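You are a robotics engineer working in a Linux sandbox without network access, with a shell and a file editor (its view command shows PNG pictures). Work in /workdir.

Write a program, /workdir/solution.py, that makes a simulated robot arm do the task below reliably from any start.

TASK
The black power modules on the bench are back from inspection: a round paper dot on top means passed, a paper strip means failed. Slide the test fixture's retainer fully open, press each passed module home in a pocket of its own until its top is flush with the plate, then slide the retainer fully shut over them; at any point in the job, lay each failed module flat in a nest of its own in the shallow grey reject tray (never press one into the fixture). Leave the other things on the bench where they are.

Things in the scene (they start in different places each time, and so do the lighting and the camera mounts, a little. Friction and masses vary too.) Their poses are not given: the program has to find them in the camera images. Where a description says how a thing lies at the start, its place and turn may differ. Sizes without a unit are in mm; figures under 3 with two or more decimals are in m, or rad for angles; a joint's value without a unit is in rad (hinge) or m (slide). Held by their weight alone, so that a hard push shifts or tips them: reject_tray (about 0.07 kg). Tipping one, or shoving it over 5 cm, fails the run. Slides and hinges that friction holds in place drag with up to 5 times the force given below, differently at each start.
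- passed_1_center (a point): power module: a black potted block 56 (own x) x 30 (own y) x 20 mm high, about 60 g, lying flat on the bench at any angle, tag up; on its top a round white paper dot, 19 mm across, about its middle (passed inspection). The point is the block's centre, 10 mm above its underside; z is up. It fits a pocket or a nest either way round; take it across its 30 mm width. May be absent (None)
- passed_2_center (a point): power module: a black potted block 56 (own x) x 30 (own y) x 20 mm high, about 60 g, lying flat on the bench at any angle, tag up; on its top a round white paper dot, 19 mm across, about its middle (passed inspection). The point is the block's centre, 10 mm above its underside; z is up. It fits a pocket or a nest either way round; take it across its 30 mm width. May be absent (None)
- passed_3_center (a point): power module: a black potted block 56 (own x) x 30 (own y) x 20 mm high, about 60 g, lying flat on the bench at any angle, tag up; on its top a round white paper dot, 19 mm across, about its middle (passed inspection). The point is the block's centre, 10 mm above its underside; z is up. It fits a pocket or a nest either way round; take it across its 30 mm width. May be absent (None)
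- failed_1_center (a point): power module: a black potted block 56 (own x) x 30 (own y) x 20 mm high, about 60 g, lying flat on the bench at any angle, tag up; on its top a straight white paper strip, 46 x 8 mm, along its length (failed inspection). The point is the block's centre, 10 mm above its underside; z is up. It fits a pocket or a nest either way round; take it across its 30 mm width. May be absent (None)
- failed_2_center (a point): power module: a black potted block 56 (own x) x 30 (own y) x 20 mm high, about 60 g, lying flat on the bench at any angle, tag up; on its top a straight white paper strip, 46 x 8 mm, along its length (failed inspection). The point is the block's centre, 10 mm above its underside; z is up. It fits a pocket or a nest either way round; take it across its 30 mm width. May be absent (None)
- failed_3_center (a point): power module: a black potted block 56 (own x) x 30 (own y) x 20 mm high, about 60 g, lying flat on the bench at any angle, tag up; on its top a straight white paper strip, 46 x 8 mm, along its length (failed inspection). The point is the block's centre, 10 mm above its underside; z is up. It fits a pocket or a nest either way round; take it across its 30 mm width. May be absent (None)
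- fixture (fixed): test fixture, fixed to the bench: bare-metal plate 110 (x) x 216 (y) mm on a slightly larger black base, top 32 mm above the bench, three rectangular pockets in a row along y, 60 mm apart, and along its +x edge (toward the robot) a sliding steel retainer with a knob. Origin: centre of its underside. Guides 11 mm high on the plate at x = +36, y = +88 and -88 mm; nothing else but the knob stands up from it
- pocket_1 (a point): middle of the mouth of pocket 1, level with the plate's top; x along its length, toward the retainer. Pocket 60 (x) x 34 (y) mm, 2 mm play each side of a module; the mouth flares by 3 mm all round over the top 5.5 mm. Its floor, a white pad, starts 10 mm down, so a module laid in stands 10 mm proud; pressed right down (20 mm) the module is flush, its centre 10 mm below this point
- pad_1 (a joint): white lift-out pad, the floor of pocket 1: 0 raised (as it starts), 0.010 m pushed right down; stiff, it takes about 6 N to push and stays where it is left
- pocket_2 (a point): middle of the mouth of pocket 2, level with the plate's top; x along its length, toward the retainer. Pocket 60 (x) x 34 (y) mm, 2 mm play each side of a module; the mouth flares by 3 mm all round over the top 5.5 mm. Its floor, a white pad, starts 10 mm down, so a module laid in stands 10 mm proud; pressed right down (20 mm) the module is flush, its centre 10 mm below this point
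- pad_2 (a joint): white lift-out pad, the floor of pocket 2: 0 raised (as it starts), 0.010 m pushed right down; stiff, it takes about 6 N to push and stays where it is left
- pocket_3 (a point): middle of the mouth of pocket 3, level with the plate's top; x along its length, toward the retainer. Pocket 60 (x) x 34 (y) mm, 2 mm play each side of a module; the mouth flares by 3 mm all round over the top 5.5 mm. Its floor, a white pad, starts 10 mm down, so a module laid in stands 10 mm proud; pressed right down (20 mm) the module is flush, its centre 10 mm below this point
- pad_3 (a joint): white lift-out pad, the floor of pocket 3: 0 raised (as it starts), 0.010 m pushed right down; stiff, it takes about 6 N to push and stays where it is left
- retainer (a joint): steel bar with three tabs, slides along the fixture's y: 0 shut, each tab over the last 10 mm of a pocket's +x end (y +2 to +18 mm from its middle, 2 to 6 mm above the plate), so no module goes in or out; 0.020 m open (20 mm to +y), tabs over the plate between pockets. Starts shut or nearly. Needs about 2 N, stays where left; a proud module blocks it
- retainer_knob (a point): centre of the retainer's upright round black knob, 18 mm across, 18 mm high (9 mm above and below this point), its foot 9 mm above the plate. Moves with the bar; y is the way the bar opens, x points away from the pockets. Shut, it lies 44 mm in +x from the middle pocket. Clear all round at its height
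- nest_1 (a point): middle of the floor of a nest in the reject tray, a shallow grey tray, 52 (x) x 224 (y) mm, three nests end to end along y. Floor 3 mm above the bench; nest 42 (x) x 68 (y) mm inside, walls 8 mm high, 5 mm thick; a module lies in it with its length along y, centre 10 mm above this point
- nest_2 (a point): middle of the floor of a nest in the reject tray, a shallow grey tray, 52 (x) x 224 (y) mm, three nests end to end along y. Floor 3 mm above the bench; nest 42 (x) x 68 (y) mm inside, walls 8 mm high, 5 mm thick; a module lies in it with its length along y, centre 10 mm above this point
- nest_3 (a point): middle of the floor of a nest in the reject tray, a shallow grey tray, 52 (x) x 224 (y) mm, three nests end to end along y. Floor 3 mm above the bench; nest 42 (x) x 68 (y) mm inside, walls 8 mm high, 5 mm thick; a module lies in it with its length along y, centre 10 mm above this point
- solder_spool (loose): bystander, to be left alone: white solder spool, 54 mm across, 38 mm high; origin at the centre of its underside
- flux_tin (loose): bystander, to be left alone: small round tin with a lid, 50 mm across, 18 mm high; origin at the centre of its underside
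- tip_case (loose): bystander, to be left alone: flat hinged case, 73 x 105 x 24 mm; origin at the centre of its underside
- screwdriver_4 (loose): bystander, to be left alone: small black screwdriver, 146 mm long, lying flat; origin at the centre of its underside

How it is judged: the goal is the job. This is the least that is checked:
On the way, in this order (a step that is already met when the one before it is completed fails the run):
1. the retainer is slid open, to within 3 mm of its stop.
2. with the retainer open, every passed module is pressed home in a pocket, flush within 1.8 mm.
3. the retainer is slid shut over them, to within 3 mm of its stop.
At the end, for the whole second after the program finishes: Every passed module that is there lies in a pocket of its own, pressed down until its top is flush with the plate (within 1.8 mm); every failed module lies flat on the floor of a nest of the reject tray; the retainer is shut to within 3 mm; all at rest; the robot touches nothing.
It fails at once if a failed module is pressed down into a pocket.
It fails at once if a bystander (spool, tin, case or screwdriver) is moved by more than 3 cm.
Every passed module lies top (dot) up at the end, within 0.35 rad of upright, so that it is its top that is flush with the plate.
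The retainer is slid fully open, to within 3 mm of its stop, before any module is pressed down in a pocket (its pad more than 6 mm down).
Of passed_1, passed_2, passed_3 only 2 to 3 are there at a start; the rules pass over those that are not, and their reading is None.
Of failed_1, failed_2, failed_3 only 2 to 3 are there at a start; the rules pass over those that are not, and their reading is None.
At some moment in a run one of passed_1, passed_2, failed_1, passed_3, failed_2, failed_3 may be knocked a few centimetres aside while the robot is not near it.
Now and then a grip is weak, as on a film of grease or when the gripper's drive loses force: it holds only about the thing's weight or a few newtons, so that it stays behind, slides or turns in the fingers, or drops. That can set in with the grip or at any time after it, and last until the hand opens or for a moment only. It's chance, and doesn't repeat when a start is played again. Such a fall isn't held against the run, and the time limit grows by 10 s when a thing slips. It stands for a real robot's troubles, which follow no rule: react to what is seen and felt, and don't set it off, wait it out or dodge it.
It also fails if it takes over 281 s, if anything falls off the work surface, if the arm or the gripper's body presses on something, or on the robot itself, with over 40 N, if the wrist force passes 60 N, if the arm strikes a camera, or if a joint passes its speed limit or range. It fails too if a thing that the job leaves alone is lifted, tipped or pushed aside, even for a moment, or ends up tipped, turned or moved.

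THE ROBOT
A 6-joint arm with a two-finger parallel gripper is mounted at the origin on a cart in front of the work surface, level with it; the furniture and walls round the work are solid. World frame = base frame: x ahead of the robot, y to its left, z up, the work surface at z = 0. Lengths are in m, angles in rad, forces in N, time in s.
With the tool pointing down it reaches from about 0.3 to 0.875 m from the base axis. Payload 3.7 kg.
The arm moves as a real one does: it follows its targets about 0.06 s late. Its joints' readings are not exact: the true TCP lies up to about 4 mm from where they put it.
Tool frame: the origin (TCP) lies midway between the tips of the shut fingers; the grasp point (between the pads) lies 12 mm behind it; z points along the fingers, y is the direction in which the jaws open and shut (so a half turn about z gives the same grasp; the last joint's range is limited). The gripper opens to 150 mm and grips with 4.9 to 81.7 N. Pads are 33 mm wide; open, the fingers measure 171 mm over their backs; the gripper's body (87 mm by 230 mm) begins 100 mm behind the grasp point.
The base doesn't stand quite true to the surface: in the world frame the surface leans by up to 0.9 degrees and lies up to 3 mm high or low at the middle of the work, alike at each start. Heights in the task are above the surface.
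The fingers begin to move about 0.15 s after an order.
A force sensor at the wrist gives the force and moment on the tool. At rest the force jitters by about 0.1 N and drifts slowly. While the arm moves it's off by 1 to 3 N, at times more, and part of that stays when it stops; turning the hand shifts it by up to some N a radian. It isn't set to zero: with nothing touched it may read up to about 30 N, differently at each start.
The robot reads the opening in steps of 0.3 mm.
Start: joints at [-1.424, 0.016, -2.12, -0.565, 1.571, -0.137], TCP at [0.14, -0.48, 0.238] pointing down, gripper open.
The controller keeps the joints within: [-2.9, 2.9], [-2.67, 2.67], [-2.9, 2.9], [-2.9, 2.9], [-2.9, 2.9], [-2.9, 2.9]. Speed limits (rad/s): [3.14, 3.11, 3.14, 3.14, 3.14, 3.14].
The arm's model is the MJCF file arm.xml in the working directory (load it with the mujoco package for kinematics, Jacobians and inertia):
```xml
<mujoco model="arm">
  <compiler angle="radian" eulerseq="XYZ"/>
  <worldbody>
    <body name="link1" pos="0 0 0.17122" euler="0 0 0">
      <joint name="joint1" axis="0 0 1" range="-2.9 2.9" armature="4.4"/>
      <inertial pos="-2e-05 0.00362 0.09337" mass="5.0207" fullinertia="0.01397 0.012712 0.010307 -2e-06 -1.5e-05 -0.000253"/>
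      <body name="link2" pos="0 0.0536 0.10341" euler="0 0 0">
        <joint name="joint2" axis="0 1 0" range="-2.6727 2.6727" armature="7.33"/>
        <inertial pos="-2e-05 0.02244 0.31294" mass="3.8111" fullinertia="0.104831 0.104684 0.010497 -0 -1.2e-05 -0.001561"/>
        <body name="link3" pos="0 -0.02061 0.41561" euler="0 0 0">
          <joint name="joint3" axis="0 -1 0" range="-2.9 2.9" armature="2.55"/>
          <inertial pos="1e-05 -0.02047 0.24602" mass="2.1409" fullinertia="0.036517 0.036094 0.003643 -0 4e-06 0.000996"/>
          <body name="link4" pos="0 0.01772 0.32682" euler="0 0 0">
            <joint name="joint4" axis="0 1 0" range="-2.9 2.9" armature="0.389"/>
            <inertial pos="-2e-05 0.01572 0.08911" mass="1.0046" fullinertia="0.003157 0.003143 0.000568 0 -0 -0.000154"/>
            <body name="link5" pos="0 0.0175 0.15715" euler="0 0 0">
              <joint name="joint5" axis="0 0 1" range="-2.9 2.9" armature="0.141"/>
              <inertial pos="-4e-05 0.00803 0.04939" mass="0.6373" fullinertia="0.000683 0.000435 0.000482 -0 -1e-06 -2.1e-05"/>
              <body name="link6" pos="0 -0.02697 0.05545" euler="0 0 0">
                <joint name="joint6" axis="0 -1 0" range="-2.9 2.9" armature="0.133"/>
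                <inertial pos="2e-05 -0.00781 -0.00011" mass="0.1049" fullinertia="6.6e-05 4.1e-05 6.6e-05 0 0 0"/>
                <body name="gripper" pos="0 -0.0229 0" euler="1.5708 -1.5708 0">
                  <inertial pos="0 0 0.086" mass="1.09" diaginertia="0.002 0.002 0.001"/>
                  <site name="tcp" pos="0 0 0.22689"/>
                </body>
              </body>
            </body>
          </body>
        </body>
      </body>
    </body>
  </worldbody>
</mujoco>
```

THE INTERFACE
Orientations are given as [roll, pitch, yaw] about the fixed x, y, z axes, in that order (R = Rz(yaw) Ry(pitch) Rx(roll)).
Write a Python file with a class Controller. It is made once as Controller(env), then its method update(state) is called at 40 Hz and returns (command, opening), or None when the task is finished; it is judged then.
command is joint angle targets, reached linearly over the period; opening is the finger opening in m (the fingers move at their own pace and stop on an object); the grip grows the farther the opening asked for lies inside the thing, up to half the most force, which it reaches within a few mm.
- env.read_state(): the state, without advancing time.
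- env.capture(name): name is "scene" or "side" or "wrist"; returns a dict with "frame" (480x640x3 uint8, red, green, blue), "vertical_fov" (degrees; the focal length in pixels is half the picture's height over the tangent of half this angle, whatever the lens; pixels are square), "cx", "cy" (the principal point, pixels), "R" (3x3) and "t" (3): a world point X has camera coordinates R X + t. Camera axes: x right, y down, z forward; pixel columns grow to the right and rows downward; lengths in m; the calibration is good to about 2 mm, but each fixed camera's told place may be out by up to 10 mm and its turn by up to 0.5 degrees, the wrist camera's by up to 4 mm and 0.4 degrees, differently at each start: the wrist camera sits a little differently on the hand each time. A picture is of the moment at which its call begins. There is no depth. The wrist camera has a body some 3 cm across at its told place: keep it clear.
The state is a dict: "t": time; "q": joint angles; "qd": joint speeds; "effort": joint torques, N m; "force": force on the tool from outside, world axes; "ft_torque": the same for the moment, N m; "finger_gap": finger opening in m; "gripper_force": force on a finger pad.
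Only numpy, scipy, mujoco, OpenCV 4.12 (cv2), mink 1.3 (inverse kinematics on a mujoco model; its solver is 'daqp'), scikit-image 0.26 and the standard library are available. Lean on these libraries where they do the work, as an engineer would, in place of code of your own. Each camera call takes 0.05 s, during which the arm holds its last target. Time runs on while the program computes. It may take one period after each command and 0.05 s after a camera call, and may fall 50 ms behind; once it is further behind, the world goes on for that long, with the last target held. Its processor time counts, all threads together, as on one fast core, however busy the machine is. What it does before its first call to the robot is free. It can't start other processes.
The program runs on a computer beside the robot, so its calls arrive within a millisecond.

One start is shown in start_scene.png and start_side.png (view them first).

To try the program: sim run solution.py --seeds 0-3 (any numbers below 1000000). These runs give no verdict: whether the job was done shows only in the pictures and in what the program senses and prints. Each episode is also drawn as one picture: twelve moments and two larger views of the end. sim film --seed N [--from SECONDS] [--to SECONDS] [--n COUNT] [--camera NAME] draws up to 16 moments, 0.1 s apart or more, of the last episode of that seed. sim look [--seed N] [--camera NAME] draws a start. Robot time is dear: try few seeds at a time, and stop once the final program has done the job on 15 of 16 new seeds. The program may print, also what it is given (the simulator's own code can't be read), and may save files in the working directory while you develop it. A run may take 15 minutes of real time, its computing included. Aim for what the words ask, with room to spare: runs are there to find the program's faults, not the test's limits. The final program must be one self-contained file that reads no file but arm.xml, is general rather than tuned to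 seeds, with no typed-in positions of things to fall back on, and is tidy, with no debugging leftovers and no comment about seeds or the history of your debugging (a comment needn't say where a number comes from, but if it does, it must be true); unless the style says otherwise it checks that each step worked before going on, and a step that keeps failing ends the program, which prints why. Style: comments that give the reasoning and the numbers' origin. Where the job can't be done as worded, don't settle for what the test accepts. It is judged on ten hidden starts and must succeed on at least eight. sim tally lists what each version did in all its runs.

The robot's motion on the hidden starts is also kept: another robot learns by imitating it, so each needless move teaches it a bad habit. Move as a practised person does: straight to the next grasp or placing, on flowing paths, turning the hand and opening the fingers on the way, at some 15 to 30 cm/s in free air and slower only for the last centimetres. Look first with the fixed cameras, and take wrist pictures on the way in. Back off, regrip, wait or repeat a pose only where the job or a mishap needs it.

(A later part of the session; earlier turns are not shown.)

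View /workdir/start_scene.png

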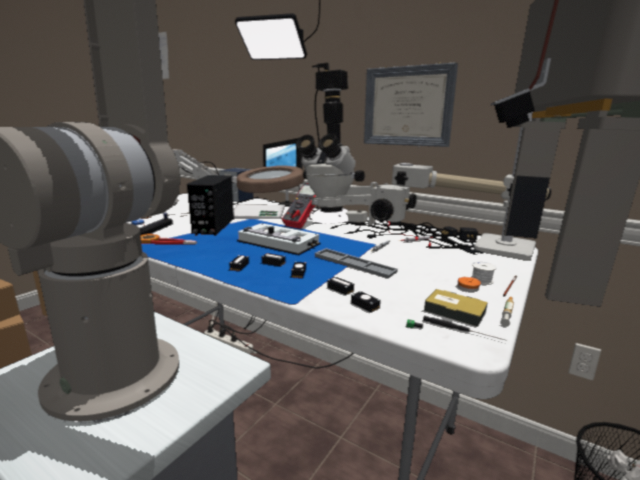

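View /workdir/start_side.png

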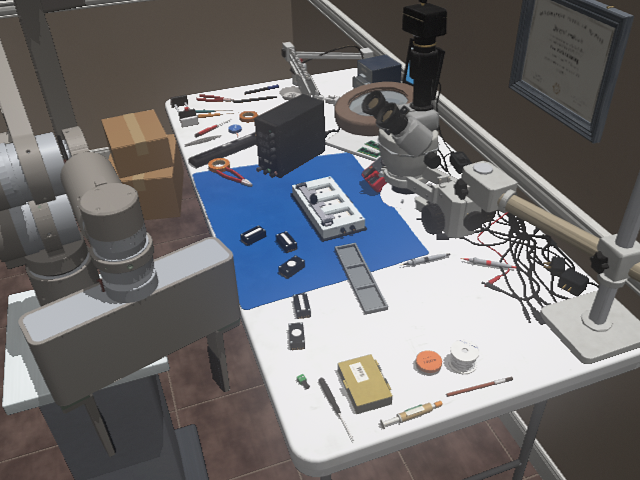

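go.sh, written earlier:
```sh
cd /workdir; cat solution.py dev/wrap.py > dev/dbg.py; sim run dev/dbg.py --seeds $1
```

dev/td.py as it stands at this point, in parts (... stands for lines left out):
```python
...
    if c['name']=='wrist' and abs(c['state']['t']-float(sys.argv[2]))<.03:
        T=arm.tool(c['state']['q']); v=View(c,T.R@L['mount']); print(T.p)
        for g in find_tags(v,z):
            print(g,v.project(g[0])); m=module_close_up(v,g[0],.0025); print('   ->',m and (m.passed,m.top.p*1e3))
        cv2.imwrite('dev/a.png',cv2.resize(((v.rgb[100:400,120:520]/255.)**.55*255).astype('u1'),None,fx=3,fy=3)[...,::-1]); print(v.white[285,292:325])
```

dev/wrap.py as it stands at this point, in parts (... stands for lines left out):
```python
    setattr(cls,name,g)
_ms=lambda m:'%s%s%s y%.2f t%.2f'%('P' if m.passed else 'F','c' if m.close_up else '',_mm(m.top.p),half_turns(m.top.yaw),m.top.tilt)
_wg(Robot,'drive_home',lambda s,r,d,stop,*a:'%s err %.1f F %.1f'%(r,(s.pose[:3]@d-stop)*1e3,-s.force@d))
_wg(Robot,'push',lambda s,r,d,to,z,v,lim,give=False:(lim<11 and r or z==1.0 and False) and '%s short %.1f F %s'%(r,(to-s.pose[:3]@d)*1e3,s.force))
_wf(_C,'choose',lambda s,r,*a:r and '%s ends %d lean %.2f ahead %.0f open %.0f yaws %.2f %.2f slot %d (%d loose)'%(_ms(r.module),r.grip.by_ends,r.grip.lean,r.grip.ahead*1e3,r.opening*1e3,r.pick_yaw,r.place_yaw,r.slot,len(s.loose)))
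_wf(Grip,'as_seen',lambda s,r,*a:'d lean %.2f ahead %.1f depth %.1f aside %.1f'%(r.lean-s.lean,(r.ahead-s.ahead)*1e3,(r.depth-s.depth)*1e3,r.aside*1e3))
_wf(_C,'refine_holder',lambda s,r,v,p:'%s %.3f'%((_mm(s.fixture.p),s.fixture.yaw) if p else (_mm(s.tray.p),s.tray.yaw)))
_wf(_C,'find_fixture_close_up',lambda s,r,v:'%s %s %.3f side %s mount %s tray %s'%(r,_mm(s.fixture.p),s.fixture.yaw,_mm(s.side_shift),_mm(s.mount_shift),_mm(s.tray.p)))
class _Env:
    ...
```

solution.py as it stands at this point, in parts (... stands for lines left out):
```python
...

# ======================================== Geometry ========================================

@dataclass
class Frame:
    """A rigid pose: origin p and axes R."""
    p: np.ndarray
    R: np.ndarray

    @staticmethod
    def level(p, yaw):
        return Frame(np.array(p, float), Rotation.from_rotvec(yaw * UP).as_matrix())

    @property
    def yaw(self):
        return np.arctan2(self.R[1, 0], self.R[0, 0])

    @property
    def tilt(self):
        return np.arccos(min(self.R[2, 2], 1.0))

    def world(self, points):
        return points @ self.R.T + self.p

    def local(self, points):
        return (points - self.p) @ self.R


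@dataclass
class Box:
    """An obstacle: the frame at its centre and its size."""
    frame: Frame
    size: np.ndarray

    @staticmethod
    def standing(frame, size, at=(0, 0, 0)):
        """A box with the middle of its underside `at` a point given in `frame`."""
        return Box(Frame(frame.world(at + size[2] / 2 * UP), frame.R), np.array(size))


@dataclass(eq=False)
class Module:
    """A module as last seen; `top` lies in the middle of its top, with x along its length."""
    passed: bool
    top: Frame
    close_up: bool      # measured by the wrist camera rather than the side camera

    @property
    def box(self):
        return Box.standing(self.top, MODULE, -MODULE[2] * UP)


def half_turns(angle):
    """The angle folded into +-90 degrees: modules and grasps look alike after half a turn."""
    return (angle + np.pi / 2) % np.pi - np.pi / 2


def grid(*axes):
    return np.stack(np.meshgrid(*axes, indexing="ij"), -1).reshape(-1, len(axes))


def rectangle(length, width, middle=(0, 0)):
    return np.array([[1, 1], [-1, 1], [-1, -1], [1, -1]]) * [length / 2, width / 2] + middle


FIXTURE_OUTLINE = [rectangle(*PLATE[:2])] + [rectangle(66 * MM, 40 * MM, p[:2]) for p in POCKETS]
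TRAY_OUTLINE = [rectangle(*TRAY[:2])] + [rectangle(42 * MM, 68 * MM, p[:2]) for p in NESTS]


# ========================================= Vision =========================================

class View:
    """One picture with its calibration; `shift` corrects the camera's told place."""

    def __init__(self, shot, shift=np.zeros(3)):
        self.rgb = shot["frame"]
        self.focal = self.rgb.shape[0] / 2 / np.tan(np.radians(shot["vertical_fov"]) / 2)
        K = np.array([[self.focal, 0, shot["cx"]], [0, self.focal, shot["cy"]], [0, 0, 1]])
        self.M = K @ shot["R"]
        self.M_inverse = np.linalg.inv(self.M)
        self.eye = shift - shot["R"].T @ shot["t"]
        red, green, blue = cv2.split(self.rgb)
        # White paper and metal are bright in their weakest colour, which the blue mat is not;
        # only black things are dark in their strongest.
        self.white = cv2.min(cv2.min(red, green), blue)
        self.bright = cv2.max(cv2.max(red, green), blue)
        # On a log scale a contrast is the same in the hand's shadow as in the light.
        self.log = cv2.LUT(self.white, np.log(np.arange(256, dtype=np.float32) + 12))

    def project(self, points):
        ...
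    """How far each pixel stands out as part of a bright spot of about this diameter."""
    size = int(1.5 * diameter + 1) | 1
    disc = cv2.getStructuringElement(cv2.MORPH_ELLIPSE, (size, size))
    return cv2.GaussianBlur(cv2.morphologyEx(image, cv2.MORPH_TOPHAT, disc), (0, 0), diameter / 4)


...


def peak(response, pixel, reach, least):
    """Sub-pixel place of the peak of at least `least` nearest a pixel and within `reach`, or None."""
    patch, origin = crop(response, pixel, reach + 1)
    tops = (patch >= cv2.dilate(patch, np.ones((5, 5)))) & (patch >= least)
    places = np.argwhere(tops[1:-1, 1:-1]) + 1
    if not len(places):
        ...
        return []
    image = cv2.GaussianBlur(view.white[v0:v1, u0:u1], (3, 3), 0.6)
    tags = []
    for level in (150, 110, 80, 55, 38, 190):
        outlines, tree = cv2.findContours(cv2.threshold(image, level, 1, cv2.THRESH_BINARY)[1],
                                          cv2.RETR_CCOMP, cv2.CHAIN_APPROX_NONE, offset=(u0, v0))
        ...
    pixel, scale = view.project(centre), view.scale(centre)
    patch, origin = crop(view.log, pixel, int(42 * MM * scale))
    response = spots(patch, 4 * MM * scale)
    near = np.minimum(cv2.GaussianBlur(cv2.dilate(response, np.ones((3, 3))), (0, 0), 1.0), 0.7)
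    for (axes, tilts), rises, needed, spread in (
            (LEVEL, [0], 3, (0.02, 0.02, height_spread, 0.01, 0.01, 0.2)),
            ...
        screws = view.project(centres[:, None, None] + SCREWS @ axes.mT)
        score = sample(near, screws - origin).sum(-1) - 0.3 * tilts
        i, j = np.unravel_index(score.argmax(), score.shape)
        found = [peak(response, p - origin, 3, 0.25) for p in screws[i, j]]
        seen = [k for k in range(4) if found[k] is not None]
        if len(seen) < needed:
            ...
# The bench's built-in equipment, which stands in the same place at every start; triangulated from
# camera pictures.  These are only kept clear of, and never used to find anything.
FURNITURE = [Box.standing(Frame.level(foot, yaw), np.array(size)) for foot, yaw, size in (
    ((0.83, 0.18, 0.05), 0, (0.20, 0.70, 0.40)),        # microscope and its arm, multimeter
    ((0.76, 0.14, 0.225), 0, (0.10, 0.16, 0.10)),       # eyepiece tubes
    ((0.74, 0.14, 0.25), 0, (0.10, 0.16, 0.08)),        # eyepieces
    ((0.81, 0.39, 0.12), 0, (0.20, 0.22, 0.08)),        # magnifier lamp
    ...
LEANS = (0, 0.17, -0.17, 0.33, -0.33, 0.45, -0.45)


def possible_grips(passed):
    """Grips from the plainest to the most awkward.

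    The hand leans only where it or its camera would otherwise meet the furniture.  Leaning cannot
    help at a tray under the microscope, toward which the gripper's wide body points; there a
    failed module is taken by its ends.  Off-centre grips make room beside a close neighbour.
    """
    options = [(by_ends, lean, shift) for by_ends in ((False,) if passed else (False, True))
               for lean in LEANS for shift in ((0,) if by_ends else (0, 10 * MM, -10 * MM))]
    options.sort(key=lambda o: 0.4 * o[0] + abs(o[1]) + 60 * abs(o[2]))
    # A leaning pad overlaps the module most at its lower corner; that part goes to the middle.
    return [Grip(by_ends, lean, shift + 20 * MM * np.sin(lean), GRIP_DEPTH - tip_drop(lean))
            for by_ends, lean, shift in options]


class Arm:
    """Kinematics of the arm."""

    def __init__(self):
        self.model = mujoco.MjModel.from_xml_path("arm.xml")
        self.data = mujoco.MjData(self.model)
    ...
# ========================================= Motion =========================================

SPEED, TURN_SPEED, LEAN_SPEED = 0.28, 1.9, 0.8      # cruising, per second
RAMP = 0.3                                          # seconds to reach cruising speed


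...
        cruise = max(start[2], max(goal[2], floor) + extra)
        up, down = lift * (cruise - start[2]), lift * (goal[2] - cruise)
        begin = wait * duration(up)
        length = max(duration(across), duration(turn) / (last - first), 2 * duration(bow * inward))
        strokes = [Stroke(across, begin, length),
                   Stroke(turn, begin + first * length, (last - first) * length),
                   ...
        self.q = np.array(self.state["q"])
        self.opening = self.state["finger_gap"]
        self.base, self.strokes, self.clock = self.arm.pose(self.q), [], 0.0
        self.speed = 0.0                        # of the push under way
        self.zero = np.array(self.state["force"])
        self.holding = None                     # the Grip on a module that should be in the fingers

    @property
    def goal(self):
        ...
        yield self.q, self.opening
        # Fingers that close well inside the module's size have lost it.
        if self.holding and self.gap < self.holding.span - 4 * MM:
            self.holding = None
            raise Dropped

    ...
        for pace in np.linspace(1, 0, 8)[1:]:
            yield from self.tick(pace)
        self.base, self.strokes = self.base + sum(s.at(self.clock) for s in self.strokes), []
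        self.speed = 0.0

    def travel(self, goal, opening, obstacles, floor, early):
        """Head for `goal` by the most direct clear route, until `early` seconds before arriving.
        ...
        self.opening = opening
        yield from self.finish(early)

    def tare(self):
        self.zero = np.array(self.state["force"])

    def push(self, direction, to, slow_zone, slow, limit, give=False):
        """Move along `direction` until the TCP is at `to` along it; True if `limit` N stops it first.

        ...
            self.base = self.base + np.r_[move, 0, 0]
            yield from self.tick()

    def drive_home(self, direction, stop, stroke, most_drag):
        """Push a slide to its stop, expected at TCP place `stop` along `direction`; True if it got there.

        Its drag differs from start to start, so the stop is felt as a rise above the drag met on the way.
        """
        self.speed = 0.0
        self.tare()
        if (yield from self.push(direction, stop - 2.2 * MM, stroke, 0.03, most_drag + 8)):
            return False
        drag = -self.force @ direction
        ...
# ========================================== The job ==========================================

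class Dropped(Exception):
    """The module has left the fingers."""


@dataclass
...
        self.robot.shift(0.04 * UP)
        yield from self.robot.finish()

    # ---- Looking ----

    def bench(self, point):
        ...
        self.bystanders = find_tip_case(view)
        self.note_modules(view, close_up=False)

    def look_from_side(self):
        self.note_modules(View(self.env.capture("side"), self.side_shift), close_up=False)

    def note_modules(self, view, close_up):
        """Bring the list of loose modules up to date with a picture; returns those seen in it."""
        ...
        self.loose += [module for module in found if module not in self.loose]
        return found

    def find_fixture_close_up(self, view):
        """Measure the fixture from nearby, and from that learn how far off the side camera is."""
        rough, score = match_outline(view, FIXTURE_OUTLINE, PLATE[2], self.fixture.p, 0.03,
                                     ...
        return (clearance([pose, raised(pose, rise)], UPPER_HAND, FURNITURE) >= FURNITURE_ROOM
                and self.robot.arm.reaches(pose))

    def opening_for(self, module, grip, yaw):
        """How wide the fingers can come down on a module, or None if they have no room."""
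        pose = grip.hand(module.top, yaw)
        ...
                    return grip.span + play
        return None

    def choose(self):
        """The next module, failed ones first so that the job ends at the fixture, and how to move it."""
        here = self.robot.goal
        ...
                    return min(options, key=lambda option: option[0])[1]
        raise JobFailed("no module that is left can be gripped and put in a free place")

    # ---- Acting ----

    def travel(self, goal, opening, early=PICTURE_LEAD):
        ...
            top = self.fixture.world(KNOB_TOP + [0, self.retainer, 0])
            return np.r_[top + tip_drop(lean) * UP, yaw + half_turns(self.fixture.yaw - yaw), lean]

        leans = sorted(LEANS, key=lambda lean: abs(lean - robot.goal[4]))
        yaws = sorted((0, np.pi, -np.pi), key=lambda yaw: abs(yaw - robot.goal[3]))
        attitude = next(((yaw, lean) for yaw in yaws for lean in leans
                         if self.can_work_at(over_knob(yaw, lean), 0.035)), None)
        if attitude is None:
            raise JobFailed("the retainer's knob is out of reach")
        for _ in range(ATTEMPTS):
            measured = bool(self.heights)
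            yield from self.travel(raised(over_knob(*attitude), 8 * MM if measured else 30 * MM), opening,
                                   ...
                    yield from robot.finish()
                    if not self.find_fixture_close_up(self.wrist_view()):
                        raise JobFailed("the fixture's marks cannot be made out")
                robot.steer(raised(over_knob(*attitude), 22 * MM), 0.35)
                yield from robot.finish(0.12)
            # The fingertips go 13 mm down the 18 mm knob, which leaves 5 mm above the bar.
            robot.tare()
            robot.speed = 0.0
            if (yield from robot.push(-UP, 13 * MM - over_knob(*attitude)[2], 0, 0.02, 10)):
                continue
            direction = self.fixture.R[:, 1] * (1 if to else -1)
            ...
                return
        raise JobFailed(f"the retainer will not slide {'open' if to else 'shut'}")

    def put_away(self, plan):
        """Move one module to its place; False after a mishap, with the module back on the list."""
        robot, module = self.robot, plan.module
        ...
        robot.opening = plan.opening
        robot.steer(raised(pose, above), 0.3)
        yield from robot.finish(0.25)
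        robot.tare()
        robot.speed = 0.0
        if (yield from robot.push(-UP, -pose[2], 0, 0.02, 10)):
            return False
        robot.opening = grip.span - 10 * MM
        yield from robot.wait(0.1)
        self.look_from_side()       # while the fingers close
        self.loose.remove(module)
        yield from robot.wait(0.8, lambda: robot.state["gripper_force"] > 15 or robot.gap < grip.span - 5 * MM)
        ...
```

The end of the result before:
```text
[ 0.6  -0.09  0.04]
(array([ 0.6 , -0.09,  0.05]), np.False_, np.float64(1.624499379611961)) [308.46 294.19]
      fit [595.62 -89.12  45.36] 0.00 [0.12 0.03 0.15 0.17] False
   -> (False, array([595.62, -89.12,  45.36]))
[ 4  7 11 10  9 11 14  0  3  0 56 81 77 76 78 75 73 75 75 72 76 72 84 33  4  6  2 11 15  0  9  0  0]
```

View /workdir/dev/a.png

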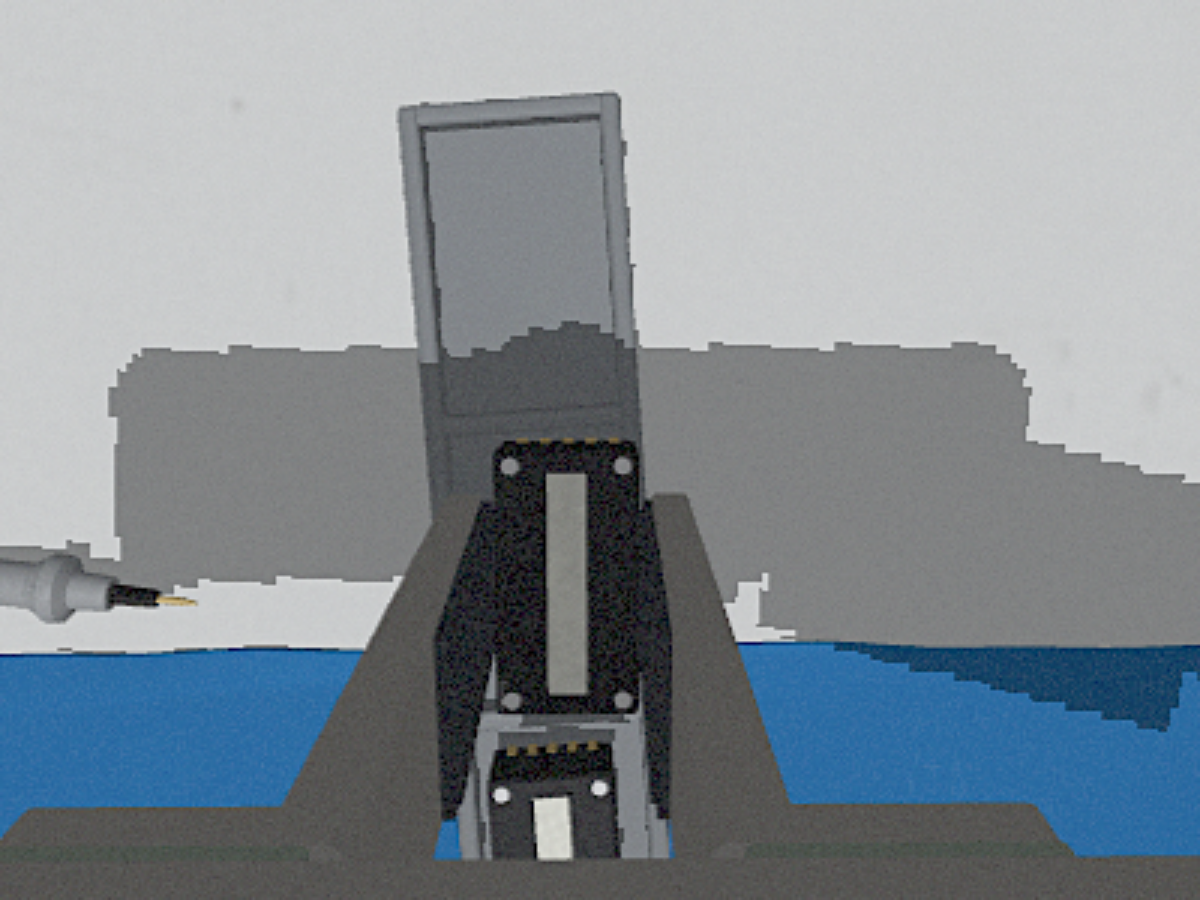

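```bash
cd /workdir; sed -i 's/print(T.p)/print(T.p*1e3)/; s/,.0025); print/,float(sys.argv[4]) if len(sys.argv)>4 else .0025); print/' dev/td.py; for z in .044 .045 .046 .047; do python dev/td.py 62441 12.02 $z .001; done
```

```text
[595.57 -92.18  39.69]
(array([ 0.6 , -0.09,  0.04]), np.False_, np.float64(1.624499350345631)) [308.46 294.19]
      fit [595.63 -88.99  44.7 ] 0.00 [0.1  0.23 0.14] False
   -> (False, array([595.63, -88.99,  44.7 ]))
[ 4  7 11 10  9 11 14  0  3  0 56 81 77 76 78 75 73 75 75 72 76 72 84 33  4  6  2 11 15  0  9  0  0]
[595.57 -92.18  39.69]
(array([ 0.6 , -0.09,  0.04]), np.False_, np.float64(1.6244992999317716)) [308.46 294.19]
      fit [595.63 -89.07  45.11] 0.00 [0.08 0.07 0.18 0.15] False
   -> (False, array([595.63, -89.07,  45.11]))
[ 4  7 11 10  9 11 14  0  3  0 56 81 77 76 78 75 73 75 75 72 76 72 84 33  4  6  2 11 15  0  9  0  0]
[595.57 -92.18  39.69]
(array([ 0.6 , -0.09,  0.05]), np.False_, np.float64(1.624499592637742)) [308.46 294.19]
      fit [595.6  -89.15  45.53] 0.02 [0.07 0.04 0.11 0.1 ] False
   -> (False, array([595.6 , -89.15,  45.53]))
[ 4  7 11 10  9 11 14  0  3  0 56 81 77 76 78 75 73 75 75 72 76 72 84 33  4  6  2 11 15  0  9  0  0]
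[595.57 -92.18  39.69]
(array([ 0.6 , -0.09,  0.05]), np.False_, np.float64(1.624499379611961)) [308.46 294.19]
      fit [595.61 -89.25  45.92] 0.01 [0.22 0.07 0.12 0.23] False
   -> (False, array([595.61, -89.25,  45.92]))
[ 4  7 11 10  9 11 14  0  3  0 56 81 77 76 78 75 73 75 75 72 76 72 84 33  4  6  2 11 15  0  9  0  0]
```

```bash
cd /workdir; python - <<'E'
s=open('solution.py').read()
def rep(a,b,n=1):
    global s
    assert s.count(a)>=1,a
    s=s.replace(a,b)
rep("np.arange(256, dtype=np.float32) + 12))","np.arange(256, dtype=np.float32) + 16))")
rep("    return cv2.GaussianBlur(cv2.morphologyEx(image, cv2.MORPH_TOPHAT, disc), (0, 0), diameter / 4)",
"""    smooth = cv2.GaussianBlur(image, (0, 0), diameter / 8)
    return cv2.GaussianBlur(cv2.morphologyEx(smooth, cv2.MORPH_TOPHAT, disc), (0, 0), diameter / 5)""")
rep("(patch >= least)","(patch >= max(least, patch.max() / 2))")
rep("Sub-pixel place of the peak of at least `least` nearest a pixel and within `reach`, or None.","Sub-pixel place of the strong peak (at least `least`) nearest a pixel within `reach`, or None.")
rep("np.minimum(cv2.GaussianBlur(cv2.dilate(response, np.ones((3, 3))), (0, 0), 1.0), 0.7)","np.minimum(cv2.GaussianBlur(cv2.dilate(response, np.ones((3, 3))), (0, 0), scale * MM), 0.6)")
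rep("peak(response, p - origin, 3, 0.25)","peak(response, p - origin, int(3.5 * MM * scale), 0.25)")
rep("(150, 110, 80, 55, 38, 190)","(150, 110, 80, 55, 36, 190)")
rep("""    ((0.83, 0.18, 0.05), 0, (0.20, 0.70, 0.40)),        # microscope and its arm, multimeter
""","""    ((0.83, 0.19, 0.05), 0, (0.20, 0.27, 0.40)),        # microscope's body, multimeter
    ((0.845, -0.06, 0.05), 0, (0.20, 0.24, 0.22)),      # its arm and focusing knob
""")
rep("RAMP = 0.3   ","RAMP = 0.35  ")
rep("length = max(duration(across), duration(turn) / (last - first), 2 * duration(bow * inward))","length = max(duration(across) + 4 * bow, duration(turn) / (last - first), 2 * duration(bow * inward))")

# grips with costs
rep('''    """Grips from the plainest to the most awkward.
''','''    """Grips from the plainest to the most awkward, each with its cost in seconds of motion.
''')
i=s.index("    options = [(by_ends, lean, shift)"); j=s.index("class Arm:")
s=s[:i]+'''    # A leaning pad overlaps the module most at its lower corner; that part goes to the middle.
    options = [(3 * by_ends + 4 * abs(lean) + 150 * abs(shift),
                Grip(by_ends, lean, shift + 20 * MM * np.sin(lean), GRIP_DEPTH - tip_drop(lean)))
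               for by_ends in ((False, True) if may_take_ends else (False,))
               for lean in LEANS for shift in ((0,) if by_ends else (0, 10 * MM, -10 * MM))]
    return sorted(options, key=lambda option: option[0])


'''+s[j:]
rep("def possible_grips(passed):","def possible_grips(may_take_ends):")
i=s.index("@dataclass\nclass Plan:")
s=s[:i]+'''@dataclass
class Plan:
    """How one module is to be moved."""
    module: Module
    grip: Grip
    opening: float
    pick_yaw: float
    target: object      # the number of a pocket or nest, or the top's Frame at a spot on the bench
    place_yaw: float


CRUISE_HEIGHT = 28 * MM     # clears modules and the tip case, and keeps a dropped module's fall short
LOOK_HEIGHT = 25 * MM       # fingertips above a module when its close-up is taken
SEARCH_HEIGHT = 0.1         # clears a dropped module wherever it may have come to lie
PICTURE_LEAD = 0.15         # seconds before arriving: slow enough for a sharp picture
ATTEMPTS = 3
MOST_MISHAPS = 10


def raised(pose, height):
    return pose + np.r_[height * UP, 0, 0]


class Controller:
    def __init__(self, env):
        self.env, self.robot = env, Robot(env)
        self.loose = []                             # modules still to be put away
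        self.filled = {True: set(), False: set()}   # pockets (passed) and nests (failed) in use
        self.heights = []                           # points of the bench's surface, as measured
        self.mount_shift, self.side_shift = np.zeros(3), np.zeros(3)
        self.fixture = self.tray = None
        self.bystanders = []
        self.retainer = 0.0
        self.steps = self.job()

    def update(self, state):
        self.robot.state = state
        try:
            return next(self.steps, None)
        except JobFailed as reason:
            print(f"Stopping: {reason}.")
            return None

    def job(self):
        self.read_layout()
        yield from self.slide_retainer(RETAINER_TRAVEL)
        mishaps = 0
        while self.loose:
            mishaps += not (yield from self.put_one_away())
            if mishaps > MOST_MISHAPS:
                raise JobFailed("the modules keep slipping or will not go into their places")
        if min(map(len, self.filled.values())) < 2:
            raise JobFailed("fewer than two modules of one kind were found")
        yield from self.slide_retainer(0.0)
        self.robot.shift(0.035 * UP)
        yield from self.robot.finish()

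'''+s[s.index("    # ---- Looking ----"):]

rep('''    def find_fixture_close_up(''','''    def module_near(self, view, point):
        """The module whose top is expected about `point`, in or between the fingers, or None."""
        for centre, _, _ in find_tags(view, point[2]):
            if np.linalg.norm(centre - point) < 25 * MM:
                return module_close_up(view, centre, 1.5 * MM)
        return None

    def find_fixture_close_up(''')
i=s.index("    def choose(self):"); j=s.index("    # ---- Acting ----")
s=s[:i]+'''    def slot_under(self, module):
        """The free pocket or nest, whichever is its kind's, in which a module lies; or None."""
        for slot in {0, 1, 2} - self.filled[module.passed]:
            seat = self.seat(module.passed, slot)
            x, y, z = seat.local(module.top.p)
            play = 4 * MM if module.passed else 9 * MM
            if (module.close_up and max(abs(x), abs(y)) < play and z < 4 * MM and module.top.tilt < 0.1
                    and abs(half_turns(module.top.yaw - seat.yaw)) < 0.25):
                return slot
        return None

    def top_at(self, module, target):
        return target if isinstance(target, Frame) else self.seat(module.passed, target)

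    def best_plan(self, module, targets, may_take_ends):
        """The quickest way, counting the grip's awkwardness, to take a module to one of the targets."""
        here, best = self.robot.goal, (np.inf, None)
        least_time = None
        for cost, grip in possible_grips(may_take_ends):
            if best[1] and cost + least_time >= best[0]:
                break
            places = [(target, pose) for target in targets for top in [self.top_at(module, target)]
                      for yaw in grip.yaws(top) for pose in [grip.hand(top, yaw)]
                      if self.can_work_at(pose, 0.04 if module.passed else 0.025)]
            for yaw in grip.yaws(module.top) if places else []:
                pick, opening = grip.hand(module.top, yaw), self.opening_for(module, grip, yaw)
                for target, place in places if opening else []:
                    moves = (pick - here, place - pick)
                    time = sum(duration(move) + 0.15 * abs(move[3]) for move in moves)
                    if cost + time < best[0]:
                        best = (cost + time, Plan(module, grip, opening, yaw, target, place[3]))
                        least_time = sum(duration(move * [1, 1, 1, 0, 0]) for move in moves) + 0.3
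        return best[1]

    def clear_spots(self, near):
        """Places on the open bench, in front of the fixture and the tray, to set a module down."""
        obstacles, square = self.obstacles(), grid(*[np.linspace(-0.05, 0.05, 7)] * 2, [0])
        spots = sorted(grid(np.arange(0.42, 0.53, 0.025), np.arange(-0.2, 0.26, 0.025)),
                       key=lambda xy: np.linalg.norm(xy - near[:2]))
        for xy in spots:
            if clearance(np.r_[xy, self.bench(xy) + 5 * MM, 0, 0], square, obstacles) > 0:
                return [Frame.level(np.r_[xy, self.bench(xy) + MODULE[2]], yaw) for yaw in (0, np.pi / 2)]
        return []

    def choose(self):
        """The next module, failed ones first so that the job ends at the fixture, and how to move it.

        One that is hemmed in waits for its neighbours to go, and failing that is moved into the open.
        """
        here = self.robot.goal[:3]
        modules = sorted(self.loose, key=lambda m: (m.passed, np.linalg.norm(m.top.p - here)))
        for module in modules:
            plan = self.best_plan(module, {0, 1, 2} - self.filled[module.passed], not module.passed)
            if plan:
                return plan
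        for module in modules:
            plan = self.best_plan(module, self.clear_spots(module.top.p), True)
            if plan:
                return plan
        raise JobFailed("the fingers have no room at any module that is left")

'''+s[j:]
i=s.index("    def put_away(self, plan):")
s=s[:i]+'''    def put_one_away(self):
        """Deal with one loose module; False after a mishap, with the module still on the list."""
        for module in self.loose:       # a dropped one may have fallen into place
            slot = self.slot_under(module)
            if slot is not None:
                return (yield from self.finish_off(module, slot))
        plan = self.choose()
        module = plan.module
        if not (yield from self.pick(plan)):
            return False
        self.loose.remove(module)
        try:
            yield from self.lay_down(plan)
        except Dropped as drop:
            yield from self.robot.brake()
            module.top, module.close_up = Frame.level(np.r_[drop.place[:2], MODULE[2]], module.top.yaw), False
            self.loose.append(module)
            yield from self.search(module)
            return False
        self.loose.append(module)
        slot = self.slot_under(module)
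        return slot is not None and (yield from self.finish_off(module, slot))

    def finish_off(self, module, slot):
        """Strike off a module that lies in its nest or, once it is pressed home, in its pocket."""
        if module.passed and not (yield from self.press(module, slot)):
            yield from self.search(module)
            return False
        self.loose.remove(module)
        self.filled[module.passed].add(slot)
        return True

    def search(self, module):
        """Look for a module that is not where it should be, from above where it was last known."""
        robot = self.robot
        robot.opening = max(robot.opening, 50 * MM)
        if robot.goal[2] > self.bench(robot.goal) + CRUISE_HEIGHT:
            yield from robot.wait(0.4, lambda: robot.gap > 45 * MM)
            if module in self.note_modules(self.wrist_view(), close_up=True):
                return
        self.look_from_side()
        for turn in (0, 0.8, -0.8):
            # A little short of the place, so that it shows beyond the fingers rather than behind one.
            options = [np.r_[module.top.p[:2] - back * np.array([np.cos(yaw), np.sin(yaw)]), SEARCH_HEIGHT, yaw, lean]
                       for back, lean in ((0.02, 0), (0.05, 0.17), (0.08, 0.33))
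                       for yaw in (robot.goal[3] + turn, turn / 2)]
            pose = next((pose for pose in options if self.can_work_at(pose, 0)), None)
            if pose is not None:
                yield from self.travel(pose, 80 * MM, early=0)
                if module in self.note_modules(self.wrist_view(), close_up=True):
                    return
        raise JobFailed("a module cannot be found with its tag up")

    def pick(self, plan):
        """Take the module, correcting the aim from a close-up on the way in; False if that fails."""
        robot, module, grip = self.robot, plan.module, plan.grip
        above = GRIP_DEPTH + LOOK_HEIGHT
        expected = grip.hand(module.top, plan.pick_yaw)
        yield from self.travel(raised(expected, above), plan.opening)
        if module not in self.note_modules(self.wrist_view(), close_up=True):
            yield from robot.finish()
            yield from self.search(module)
            return False
        pose = grip.hand(module.top, plan.pick_yaw)
        opening = self.opening_for(module, grip, pose[3])
        if opening is None or np.linalg.norm((pose - expected)[:3]) > 20 * MM:      # it was knocked
            yield from robot.finish()
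            return False
        robot.opening = opening
        robot.steer(raised(pose, above), 0.3)
        if (yield from robot.lower(pose[2], 0, 10)):
            yield from self.search(module)
            return False
        robot.opening = grip.span - 10 * MM
        yield from robot.wait(0.075)
        self.look_from_side(but=module)     # in the time the fingers take to start closing
        yield from robot.wait(0.8, lambda: robot.state["gripper_force"] > 15 or robot.gap < grip.span - 4 * MM)
        robot.holding = grip
        return True

    def lay_down(self, plan):
        """Carry the module to its target, let it go there, and see how it lies."""
        robot, module, target = self.robot, plan.module, plan.target
        in_pocket = module.passed and not isinstance(target, Frame)
        above = CRUISE_HEIGHT - NESTS[0, 2]
        for attempt in range(ATTEMPTS):
            pose = robot.holding.hand(self.top_at(module, target), plan.place_yaw)
            yield from self.travel(raised(pose, above), robot.opening)
            # One picture shows both the target and how the module sits in the fingers.
            view, here = self.wrist_view(), robot.pose
            if not isinstance(target, Frame):
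                self.refine_holder(view, module.passed)
            tool = Frame(here[:3], hand_axes(*here[3:]))
            held = self.module_near(view, tool.world(robot.holding.in_tool(np.zeros(3))))
            top = self.top_at(module, target)
            if held:
                seen = robot.holding.as_seen(held.top, here)
                if self.can_work_at(seen.hand(top, plan.place_yaw), above):
                    robot.holding = seen
            pose = robot.holding.hand(top, plan.place_yaw)
            robot.steer(raised(pose, above), 0.3)
            yield from robot.lower(pose[2], PAD_DEPTH + 2 * MM if in_pocket else 4 * MM, 7, give=in_pocket)
            if robot.pose[2] < pose[2] + 4.5 * MM:      # a rim would have stopped it 8 to 10 mm short
                break
        grip, robot.holding = robot.holding, None
        robot.opening = grip.span + (5 if grip.by_ends else 8) * MM
        yield from robot.wait(0.8, lambda: robot.gap > grip.span + 3 * MM)
        laid = self.module_near(self.wrist_view(), top.p)
        module.top, module.close_up = laid.top if laid else top, True

    def press(self, module, slot):
        """Shut the fingers above the module in a pocket and press it down; True if it went flush."""
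        robot = self.robot

        def flush(yaw, lean):
            # Of leaning fingertips it is the lower corner that presses, so that goes over the middle.
            corner = hand_axes(yaw, lean) @ [-PAD_HALF * np.sign(np.round(lean, 1)), 0, 0]
            return np.r_[self.fixture.world(POCKETS[slot]) - corner * [1, 1, 0] + tip_drop(lean) * UP,
                         yaw + half_turns(self.fixture.yaw - yaw), lean]

        pose, opening = self.attitude_for(flush), 6 * MM
        if np.abs((pose - robot.goal)[[0, 1, 3]] / [0.02, 0.004, 0.1]).max() < 1:      # just laid in
            robot.steer(raised(pose, PAD_DEPTH + 5 * MM))
            yield from robot.finish(0.18)       # the fingers start 0.15 s after their order
            robot.opening = opening
        else:
            yield from self.travel(raised(pose, PAD_DEPTH + 8 * MM), opening, early=0)
        yield from robot.wait(1.0, lambda: robot.gap < opening + 8 * MM)
        return (yield from robot.drive_home(-UP, -pose[2], PAD_DEPTH, 30))
'''
rep('''        leans = sorted(LEANS, key=lambda lean: abs(lean - robot.goal[4]))
        yaws = sorted((0, np.pi, -np.pi), key=lambda yaw: abs(yaw - robot.goal[3]))
        attitude = next(((yaw, lean) for yaw in yaws for lean in leans
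                         if self.can_work_at(over_knob(yaw, lean), 0.035)), None)
        if attitude is None:
            raise JobFailed("the retainer's knob is out of reach")
''','''        attitude = self.attitude_for(over_knob)[3:]
''')
rep('''    def opening_for(''','''    def attitude_for(self, pose_at):
        """A workable pose_at(yaw, lean), square to the fixture and turned least from the present one."""
        yaw_now, lean_now = self.robot.goal[3:]
        for yaw in sorted((0, np.pi, -np.pi), key=lambda yaw: abs(yaw - yaw_now)):
            for lean in sorted(LEANS, key=lambda lean: abs(lean - lean_now)):
                if self.can_work_at(pose_at(yaw, lean), 0.035):
                    return pose_at(yaw, lean)
        raise JobFailed("the hand has no room at the fixture")

    def opening_for(''')
rep('''                robot.steer(raised(over_knob(*attitude), 22 * MM), 0.35)
                yield from robot.finish(0.12)
''','''                robot.steer(raised(over_knob(*attitude), 22 * MM), 0.35)
''')
rep('''            robot.tare()
            robot.speed = 0.0
            if (yield from robot.push(-UP, 13 * MM - over_knob(*attitude)[2], 0, 0.02, 10)):''','''            if (yield from robot.lower(over_knob(*attitude)[2] - 13 * MM, 0, 10)):''')
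rep('''    def drive_home(''','''    def lower(self, z, slow_zone, limit, give=False):
        """Go down to height z, setting off as the strokes under way die out; True if stopped by force."""
        yield from self.finish(0.2)
        self.tare()
        return (yield from self.push(-UP, -z, slow_zone, 0.03, limit, give))

    def drive_home(''')
rep('''    def tare(self):
''','''    def tare(self):
        """Get ready for a push: the sensor's offset changes as the hand moves and turns."""
        self.speed = 0.0
''')
rep('''        self.speed = 0.0
        self.tare()
''','''        self.tare()
''')
rep('''            self.holding = None
            raise Dropped''','''            self.holding = None
            raise Dropped(self.pose[:3])''')
rep('''    """The module has left the fingers."""
''','''    """The module has left the fingers, with the TCP at `place`."""

    def __init__(self, place):
        super().__init__()
        self.place = place
''')
rep('''    def look_from_side(self):
        self.note_modules(View(self.env.capture("side"), self.side_shift), close_up=False)
''','''    def look_from_side(self):
        self.note_modules(View(self.env.capture("side"), self.side_shift), close_up=False)
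''')
rep("self.look_from_side(but=module)     #","self.look_from_side()       #")
open('solution.py','w').write(s)
s=open('dev/wrap.py').read()
s=s.replace("slot %d","slot %s").replace("r.slot","r.target if isinstance(r.target,int) else _mm(r.target.p)")
s=s.replace("_wf(Grip,'as_seen',lambda s,r,*a:","_wf(_C,'module_near',lambda s,r,v,p:'NONE' if r is None else (np.abs(r.top.p-p).max()>.002 or r.top.tilt>.04) and '%s %.2f'%(_mm(r.top.p-p),r.top.tilt))\n_wg(_C,'search',lambda s,r,m:_ms(m))\n_wg(Robot,'brake',lambda s,r:'DROP %s'%_mm(s.goal[:3]))\n_wg(_C,'put_one_away',lambda s,r:not r and 'MISHAP')\n_wf(Grip,'as_seen',lambda s,r,*a:max(abs(r.lean-s.lean)/.04,abs(r.ahead-s.ahead)/.0015,abs(r.depth-s.depth)/.002,abs(r.aside)/.001)>1 and ")
s=s.replace("(lim<11 and r or z==1.0 and False)","(lim<11 and r and to-s.pose[:3]@d>.002)").replace("_wf(_C,'refine_holder'","0 and _wf(_C,'refine_holder'")
open('dev/wrap.py','w').write(s)
E
bash dev/go.sh 1-4
```

```text
seed 1: ran (33.08 s, 0.21 s of it while the program computed)
  peaks (forces smoothed over 0.04 s; joint_speed as a share of its limit): {'wrist_N': 27.35, 'joint_speed': 0.56}
  printed:
     2.21 find_fixture_close_up True [ 573.5 -156.    -2.9] -2.972 side [-3.5  9.  -2.9] mount [0.4 2.  1.6] tray [627.5 153.   -2.9]
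     4.16 drive_home True err 0.4 F 11.5
     4.26 choose F[ 427.  -115.7   17.1] y-1.22 t0.00 ends 1 lean -0.17 ahead -3 open 74 yaws 0.35 3.09 slot 2 (5 loose)
     8.73 module_near NONE
     8.73 choose F[485.3 289.   17.1] y0.66 t0.00 ends 1 lean 0.33 ahead 6 open 74 yaws 2.23 -0.07 slot 0 (4 loose)
    13.16 choose Fc[451.5  24.8  15.5] y0.62 t0.00 ends 1 lean 0.33 ahead 6 open 74 yaws -0.95 -0.07 slot 1 (3 loose)
    17.16 choose Pc[377.9 197.   14. ] y-0.37 t0.00 ends 0 lean 0.00 ahead 0 open 48 yaws -0.37 0.17 slot 0 (2 loose)
    23.33 drive_home True err -1.0 F 27.6
    23.33 choose Pc[ 462.1 -242.7   16.2] y-1.28 t0.00 ends 0 lean 0.00 ahead 0 open 48 yaws -1.28 0.17 slot 1 (1 loose)
    29.06 drive_home True err -0.6 F 21.6
    31.16 drive_home True err -0.1 F 12.3
    31.68 END 20990 {True: {0, 1}, False: {0, 1, 2}} []
seed 2: ran (43.83 s, 0.1 s of it while the program computed)
  peaks (forces smoothed over 0.04 s; joint_speed as a share of its limit): {'wrist_N': 26.4, 'joint_speed': 0.7}
  printed:
     2.95 find_fixture_close_up True [567.  111.8  -5.2] 2.965 side [ -7.  -14.2  -5.2] mount [ 1.6 -1.2  0.4] tray [ 603.  -185.2   -5.2]
     4.97 drive_home False err 0.8 F 12.7
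     6.38 push True short 2.8 F [ 5.4  8.1 -5.2]
     6.38 drive_home True err 0.7 F 8.9
     6.47 choose Fc[427.9 -22.9  15.7] y0.60 t0.00 ends 0 lean 0.00 ahead 0 open 48 yaws 0.60 1.32 slot 1 (6 loose)
    10.57 choose Fc[ 403.3 -125.    14.2] y-1.15 t0.02 ends 0 lean 0.00 ahead 0 open 48 yaws 1.99 1.30 slot 0 (5 loose)
    14.57 choose F[393.2 231.9  14.8] y-0.16 t0.00 ends 1 lean 0.00 ahead 0 open 74 yaws 1.42 -0.27 slot 2 (4 loose)
    20.65 choose P[ 445.4 -209.6   15.4] y-0.54 t0.00 ends 0 lean 0.00 ahead 0 open 48 yaws -0.54 -0.18 slot 2 (3 loose)
    26.43 drive_home True err -1.0 F 25.5
    26.43 choose Pc[434.8 137.4  13.8] y-1.48 t0.01 ends 0 lean 0.00 ahead 0 open 48 yaws -1.48 -0.18 slot 1 (2 loose)
    31.88 drive_home True err -1.2 F 16.6
    31.88 choose Pc[369.6 313.6  12.3] y-0.25 t0.00 ends 0 lean 0.17 ahead 3 open 48 yaws -0.25 -0.18 slot 0 (1 loose)
    38.02 drive_home True err -0.2 F 22.6
    40.48 drive_home False err 0.2 F 12.5
    41.90 push True short 3.3 F [-5.1 -8.6  4.5]
    41.90 drive_home True err 0.2 F 9.5
    42.42 END 43018 {True: {0, 1, 2}, False: {0, 1, 2}} []
seed 3: ran (28.77 s, 0.15 s of it while the program computed)
  peaks (forces smoothed over 0.04 s; joint_speed as a share of its limit): {'wrist_N': 14.76, 'joint_speed': 0.82}
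  printed:
     2.08 find_fixture_close_up True [ 531.1 -170.3   -3.4] -3.119 side [-3.9  6.7 -3.4] mount [-1.3 -0.5  2.7] tray [633.1 123.7  -3.4]
     4.20 drive_home False err 0.2 F 12.7
     5.58 push True short 3.4 F [-2.5  9.2  5.5]
     5.58 drive_home True err 0.1 F 9.3
     5.67 choose F[ 403.7 -161.4   16.6] y0.30 t0.00 ends 0 lean 0.33 ahead 6 open 48 yaws 0.30 1.37 slot 0 (4 loose)
     7.70 search Fc[ 402.5 -158.8   15. ] y0.29 t0.00
     7.70 put_one_away MISHAP
     7.70 choose Fc[ 402.5 -158.8   15. ] y0.29 t0.00 ends 0 lean 0.33 ahead 6 open 48 yaws 0.29 1.37 slot 0 (4 loose)
     9.65 search Fc[ 402.2 -158.9   14.3] y0.29 t0.00
     9.65 put_one_away MISHAP
     9.65 choose Fc[ 402.2 -158.9   14.3] y0.29 t0.00 ends 0 lean 0.33 ahead 6 open 48 yaws 0.29 1.37 slot 0 (4 loose)
    11.62 search Fc[ 402.2 -158.8   14.3] y0.29 t0.00
    11.62 put_one_away MISHAP
    11.62 choose Fc[ 402.2 -158.8   14.3] y0.29 t0.00 ends 0 lean 0.33 ahead 6 open 48 yaws 0.29 1.37 slot 0 (4 loose)
    13.57 search Fc[ 402.3 -158.9   14.3] y0.29 t0.00
    13.57 put_one_away MISHAP
    13.57 choose Fc[ 402.3 -158.9   14.3] y0.29 t0.00 ends 0 lean 0.33 ahead 6 open 48 yaws 0.29 1.37 slot 0 (4 loose)
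    15.55 search Fc[ 402.2 -158.9   14.2] y0.29 t0.00
    15.55 put_one_away MISHAP
    15.55 choose Fc[ 402.2 -158.9   14.2] y0.29 t0.00 ends 0 lean 0.33 ahead 6 open 48 yaws 0.29 1.37 slot 0 (4 loose)
    17.52 search Fc[ 402.2 -158.8   14.2] y0.29 t0.00
    17.52 put_one_away MISHAP
    17.52 choose Fc[ 402.2 -158.8   14.2] y0.29 t0.00 ends 0 lean 0.33 ahead 6 open 48 yaws 0.29 1.37 slot 0 (4 loose)
    19.48 search Fc[ 402.2 -158.9   13.9] y0.29 t0.00
    19.48 put_one_away MISHAP
    19.48 choose Fc[ 402.2 -158.9   13.9] y0.29 t0.00 ends 0 lean 0.33 ahead 6 open 48 yaws 0.29 1.37 slot 0 (4 loose)
    21.45 search Fc[ 402.3 -158.9   14.3] y0.29 t0.00
    21.45 put_one_away MISHAP
    21.45 choose Fc[ 402.3 -158.9   14.3] y0.29 t0.00 ends 0 lean 0.33 ahead 6 open 48 yaws 0.29 1.37 slot 0 (4 loose)
    23.40 search Fc[ 402.2 -158.9   13.9] y0.29 t0.00
    23.40 put_one_away MISHAP
    23.40 choose Fc[ 402.2 -158.9   13.9] y0.29 t0.00 ends 0 lean 0.33 ahead 6 open 48 yaws 0.29 1.37 slot 0 (4 loose)
    25.35 search Fc[ 402.2 -158.9   14.1] y0.29 t0.00
    25.35 put_one_away MISHAP
    25.35 choose Fc[ 402.2 -158.9   14.1] y0.29 t0.00 ends 0 lean 0.33 ahead 6 open 48 yaws 0.29 1.37 slot 0 (4 loose)
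    27.32 search Fc[ 402.3 -158.8   14.4] y0.29 t0.00
    27.32 put_one_away MISHAP
    Stopping: the modules keep slipping or will not go into their places.
    27.32 END 60934 {True: set(), False: set()} ['Fc[ 402.3 -158.8   14.4] y0.29 t0.00', 'Fc[435.2  24.2  16.4] y-1.29 t0.00', 'P[470.9  99.6  16.6] y-0.24 t0.00', 'P[478.3 218.1  18.8] y1.10 t0.00']
seed 4: ran (37.44 s, 0.19 s of it while the program computed)
  peaks (forces smoothed over 0.04 s; joint_speed as a share of its limit): {'wrist_N': 26.8, 'joint_speed': 0.64}
  printed:
     3.10 find_fixture_close_up True [596.  178.8  -6. ] 2.967 side [ 7.   4.8 -6. ] mount [-1.9 -0.7 -2. ] tray [584.  -97.2  -6. ]
     5.08 drive_home True err 0.4 F 13.6
     5.17 choose Fc[453.8  50.6  15.1] y-0.55 t0.00 ends 0 lean 0.00 ahead 0 open 48 yaws -0.55 -1.77 slot 2 (5 loose)
     8.78 push True short 2.1 F [-5.   1.  12.9]
     8.97 module_near [0.1 0.1 2.1] 0.01
     8.97 choose Fc[425.2 -27.5  15.9] y0.47 t0.00 ends 0 lean 0.00 ahead 0 open 48 yaws -2.67 -1.78 slot 1 (4 loose)
    12.43 push True short 2.3 F [-2.1 -0.  18. ]
    12.62 module_near [ 0.1 -0.3  2.3] 0.01
    12.62 choose F[410.5 211.9  15.3] y1.31 t0.00 ends 0 lean 0.00 ahead 0 open 48 yaws -1.83 -1.75 slot 0 (3 loose)
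    17.80 choose Pc[ 453.8 -104.6   15. ] y0.06 t0.00 ends 0 lean 0.17 ahead 3 open 48 yaws 0.06 -0.17 slot 2 (2 loose)
    23.90 drive_home True err -0.5 F 21.4
    23.90 choose P[482.2 324.8  14.3] y-0.24 t0.00 ends 1 lean 0.00 ahead 0 open 74 yaws 1.33 1.57 slot [470.  250.   14.6] (1 loose)
    27.69 put_one_away MISHAP
    27.69 choose Pc[469.9 250.4  13.9] y0.00 t0.00 ends 0 lean 0.00 ahead 0 open 48 yaws 3.14 2.97 slot 0 (1 loose)
    33.12 drive_home True err -0.9 F 26.4
    35.52 drive_home True err 0.5 F 14.1
    36.04 END 38608 {True: {0, 2}, False: {0, 1, 2}} []
seed 1 drawn, picture: /workdir/pics/film_27_1.png
seed 2 drawn, picture: /workdir/pics/film_27_2.png
seed 3 drawn, picture: /workdir/pics/film_27_3.png
seed 4 drawn, picture: /workdir/pics/film_27_4.png
4 run
```

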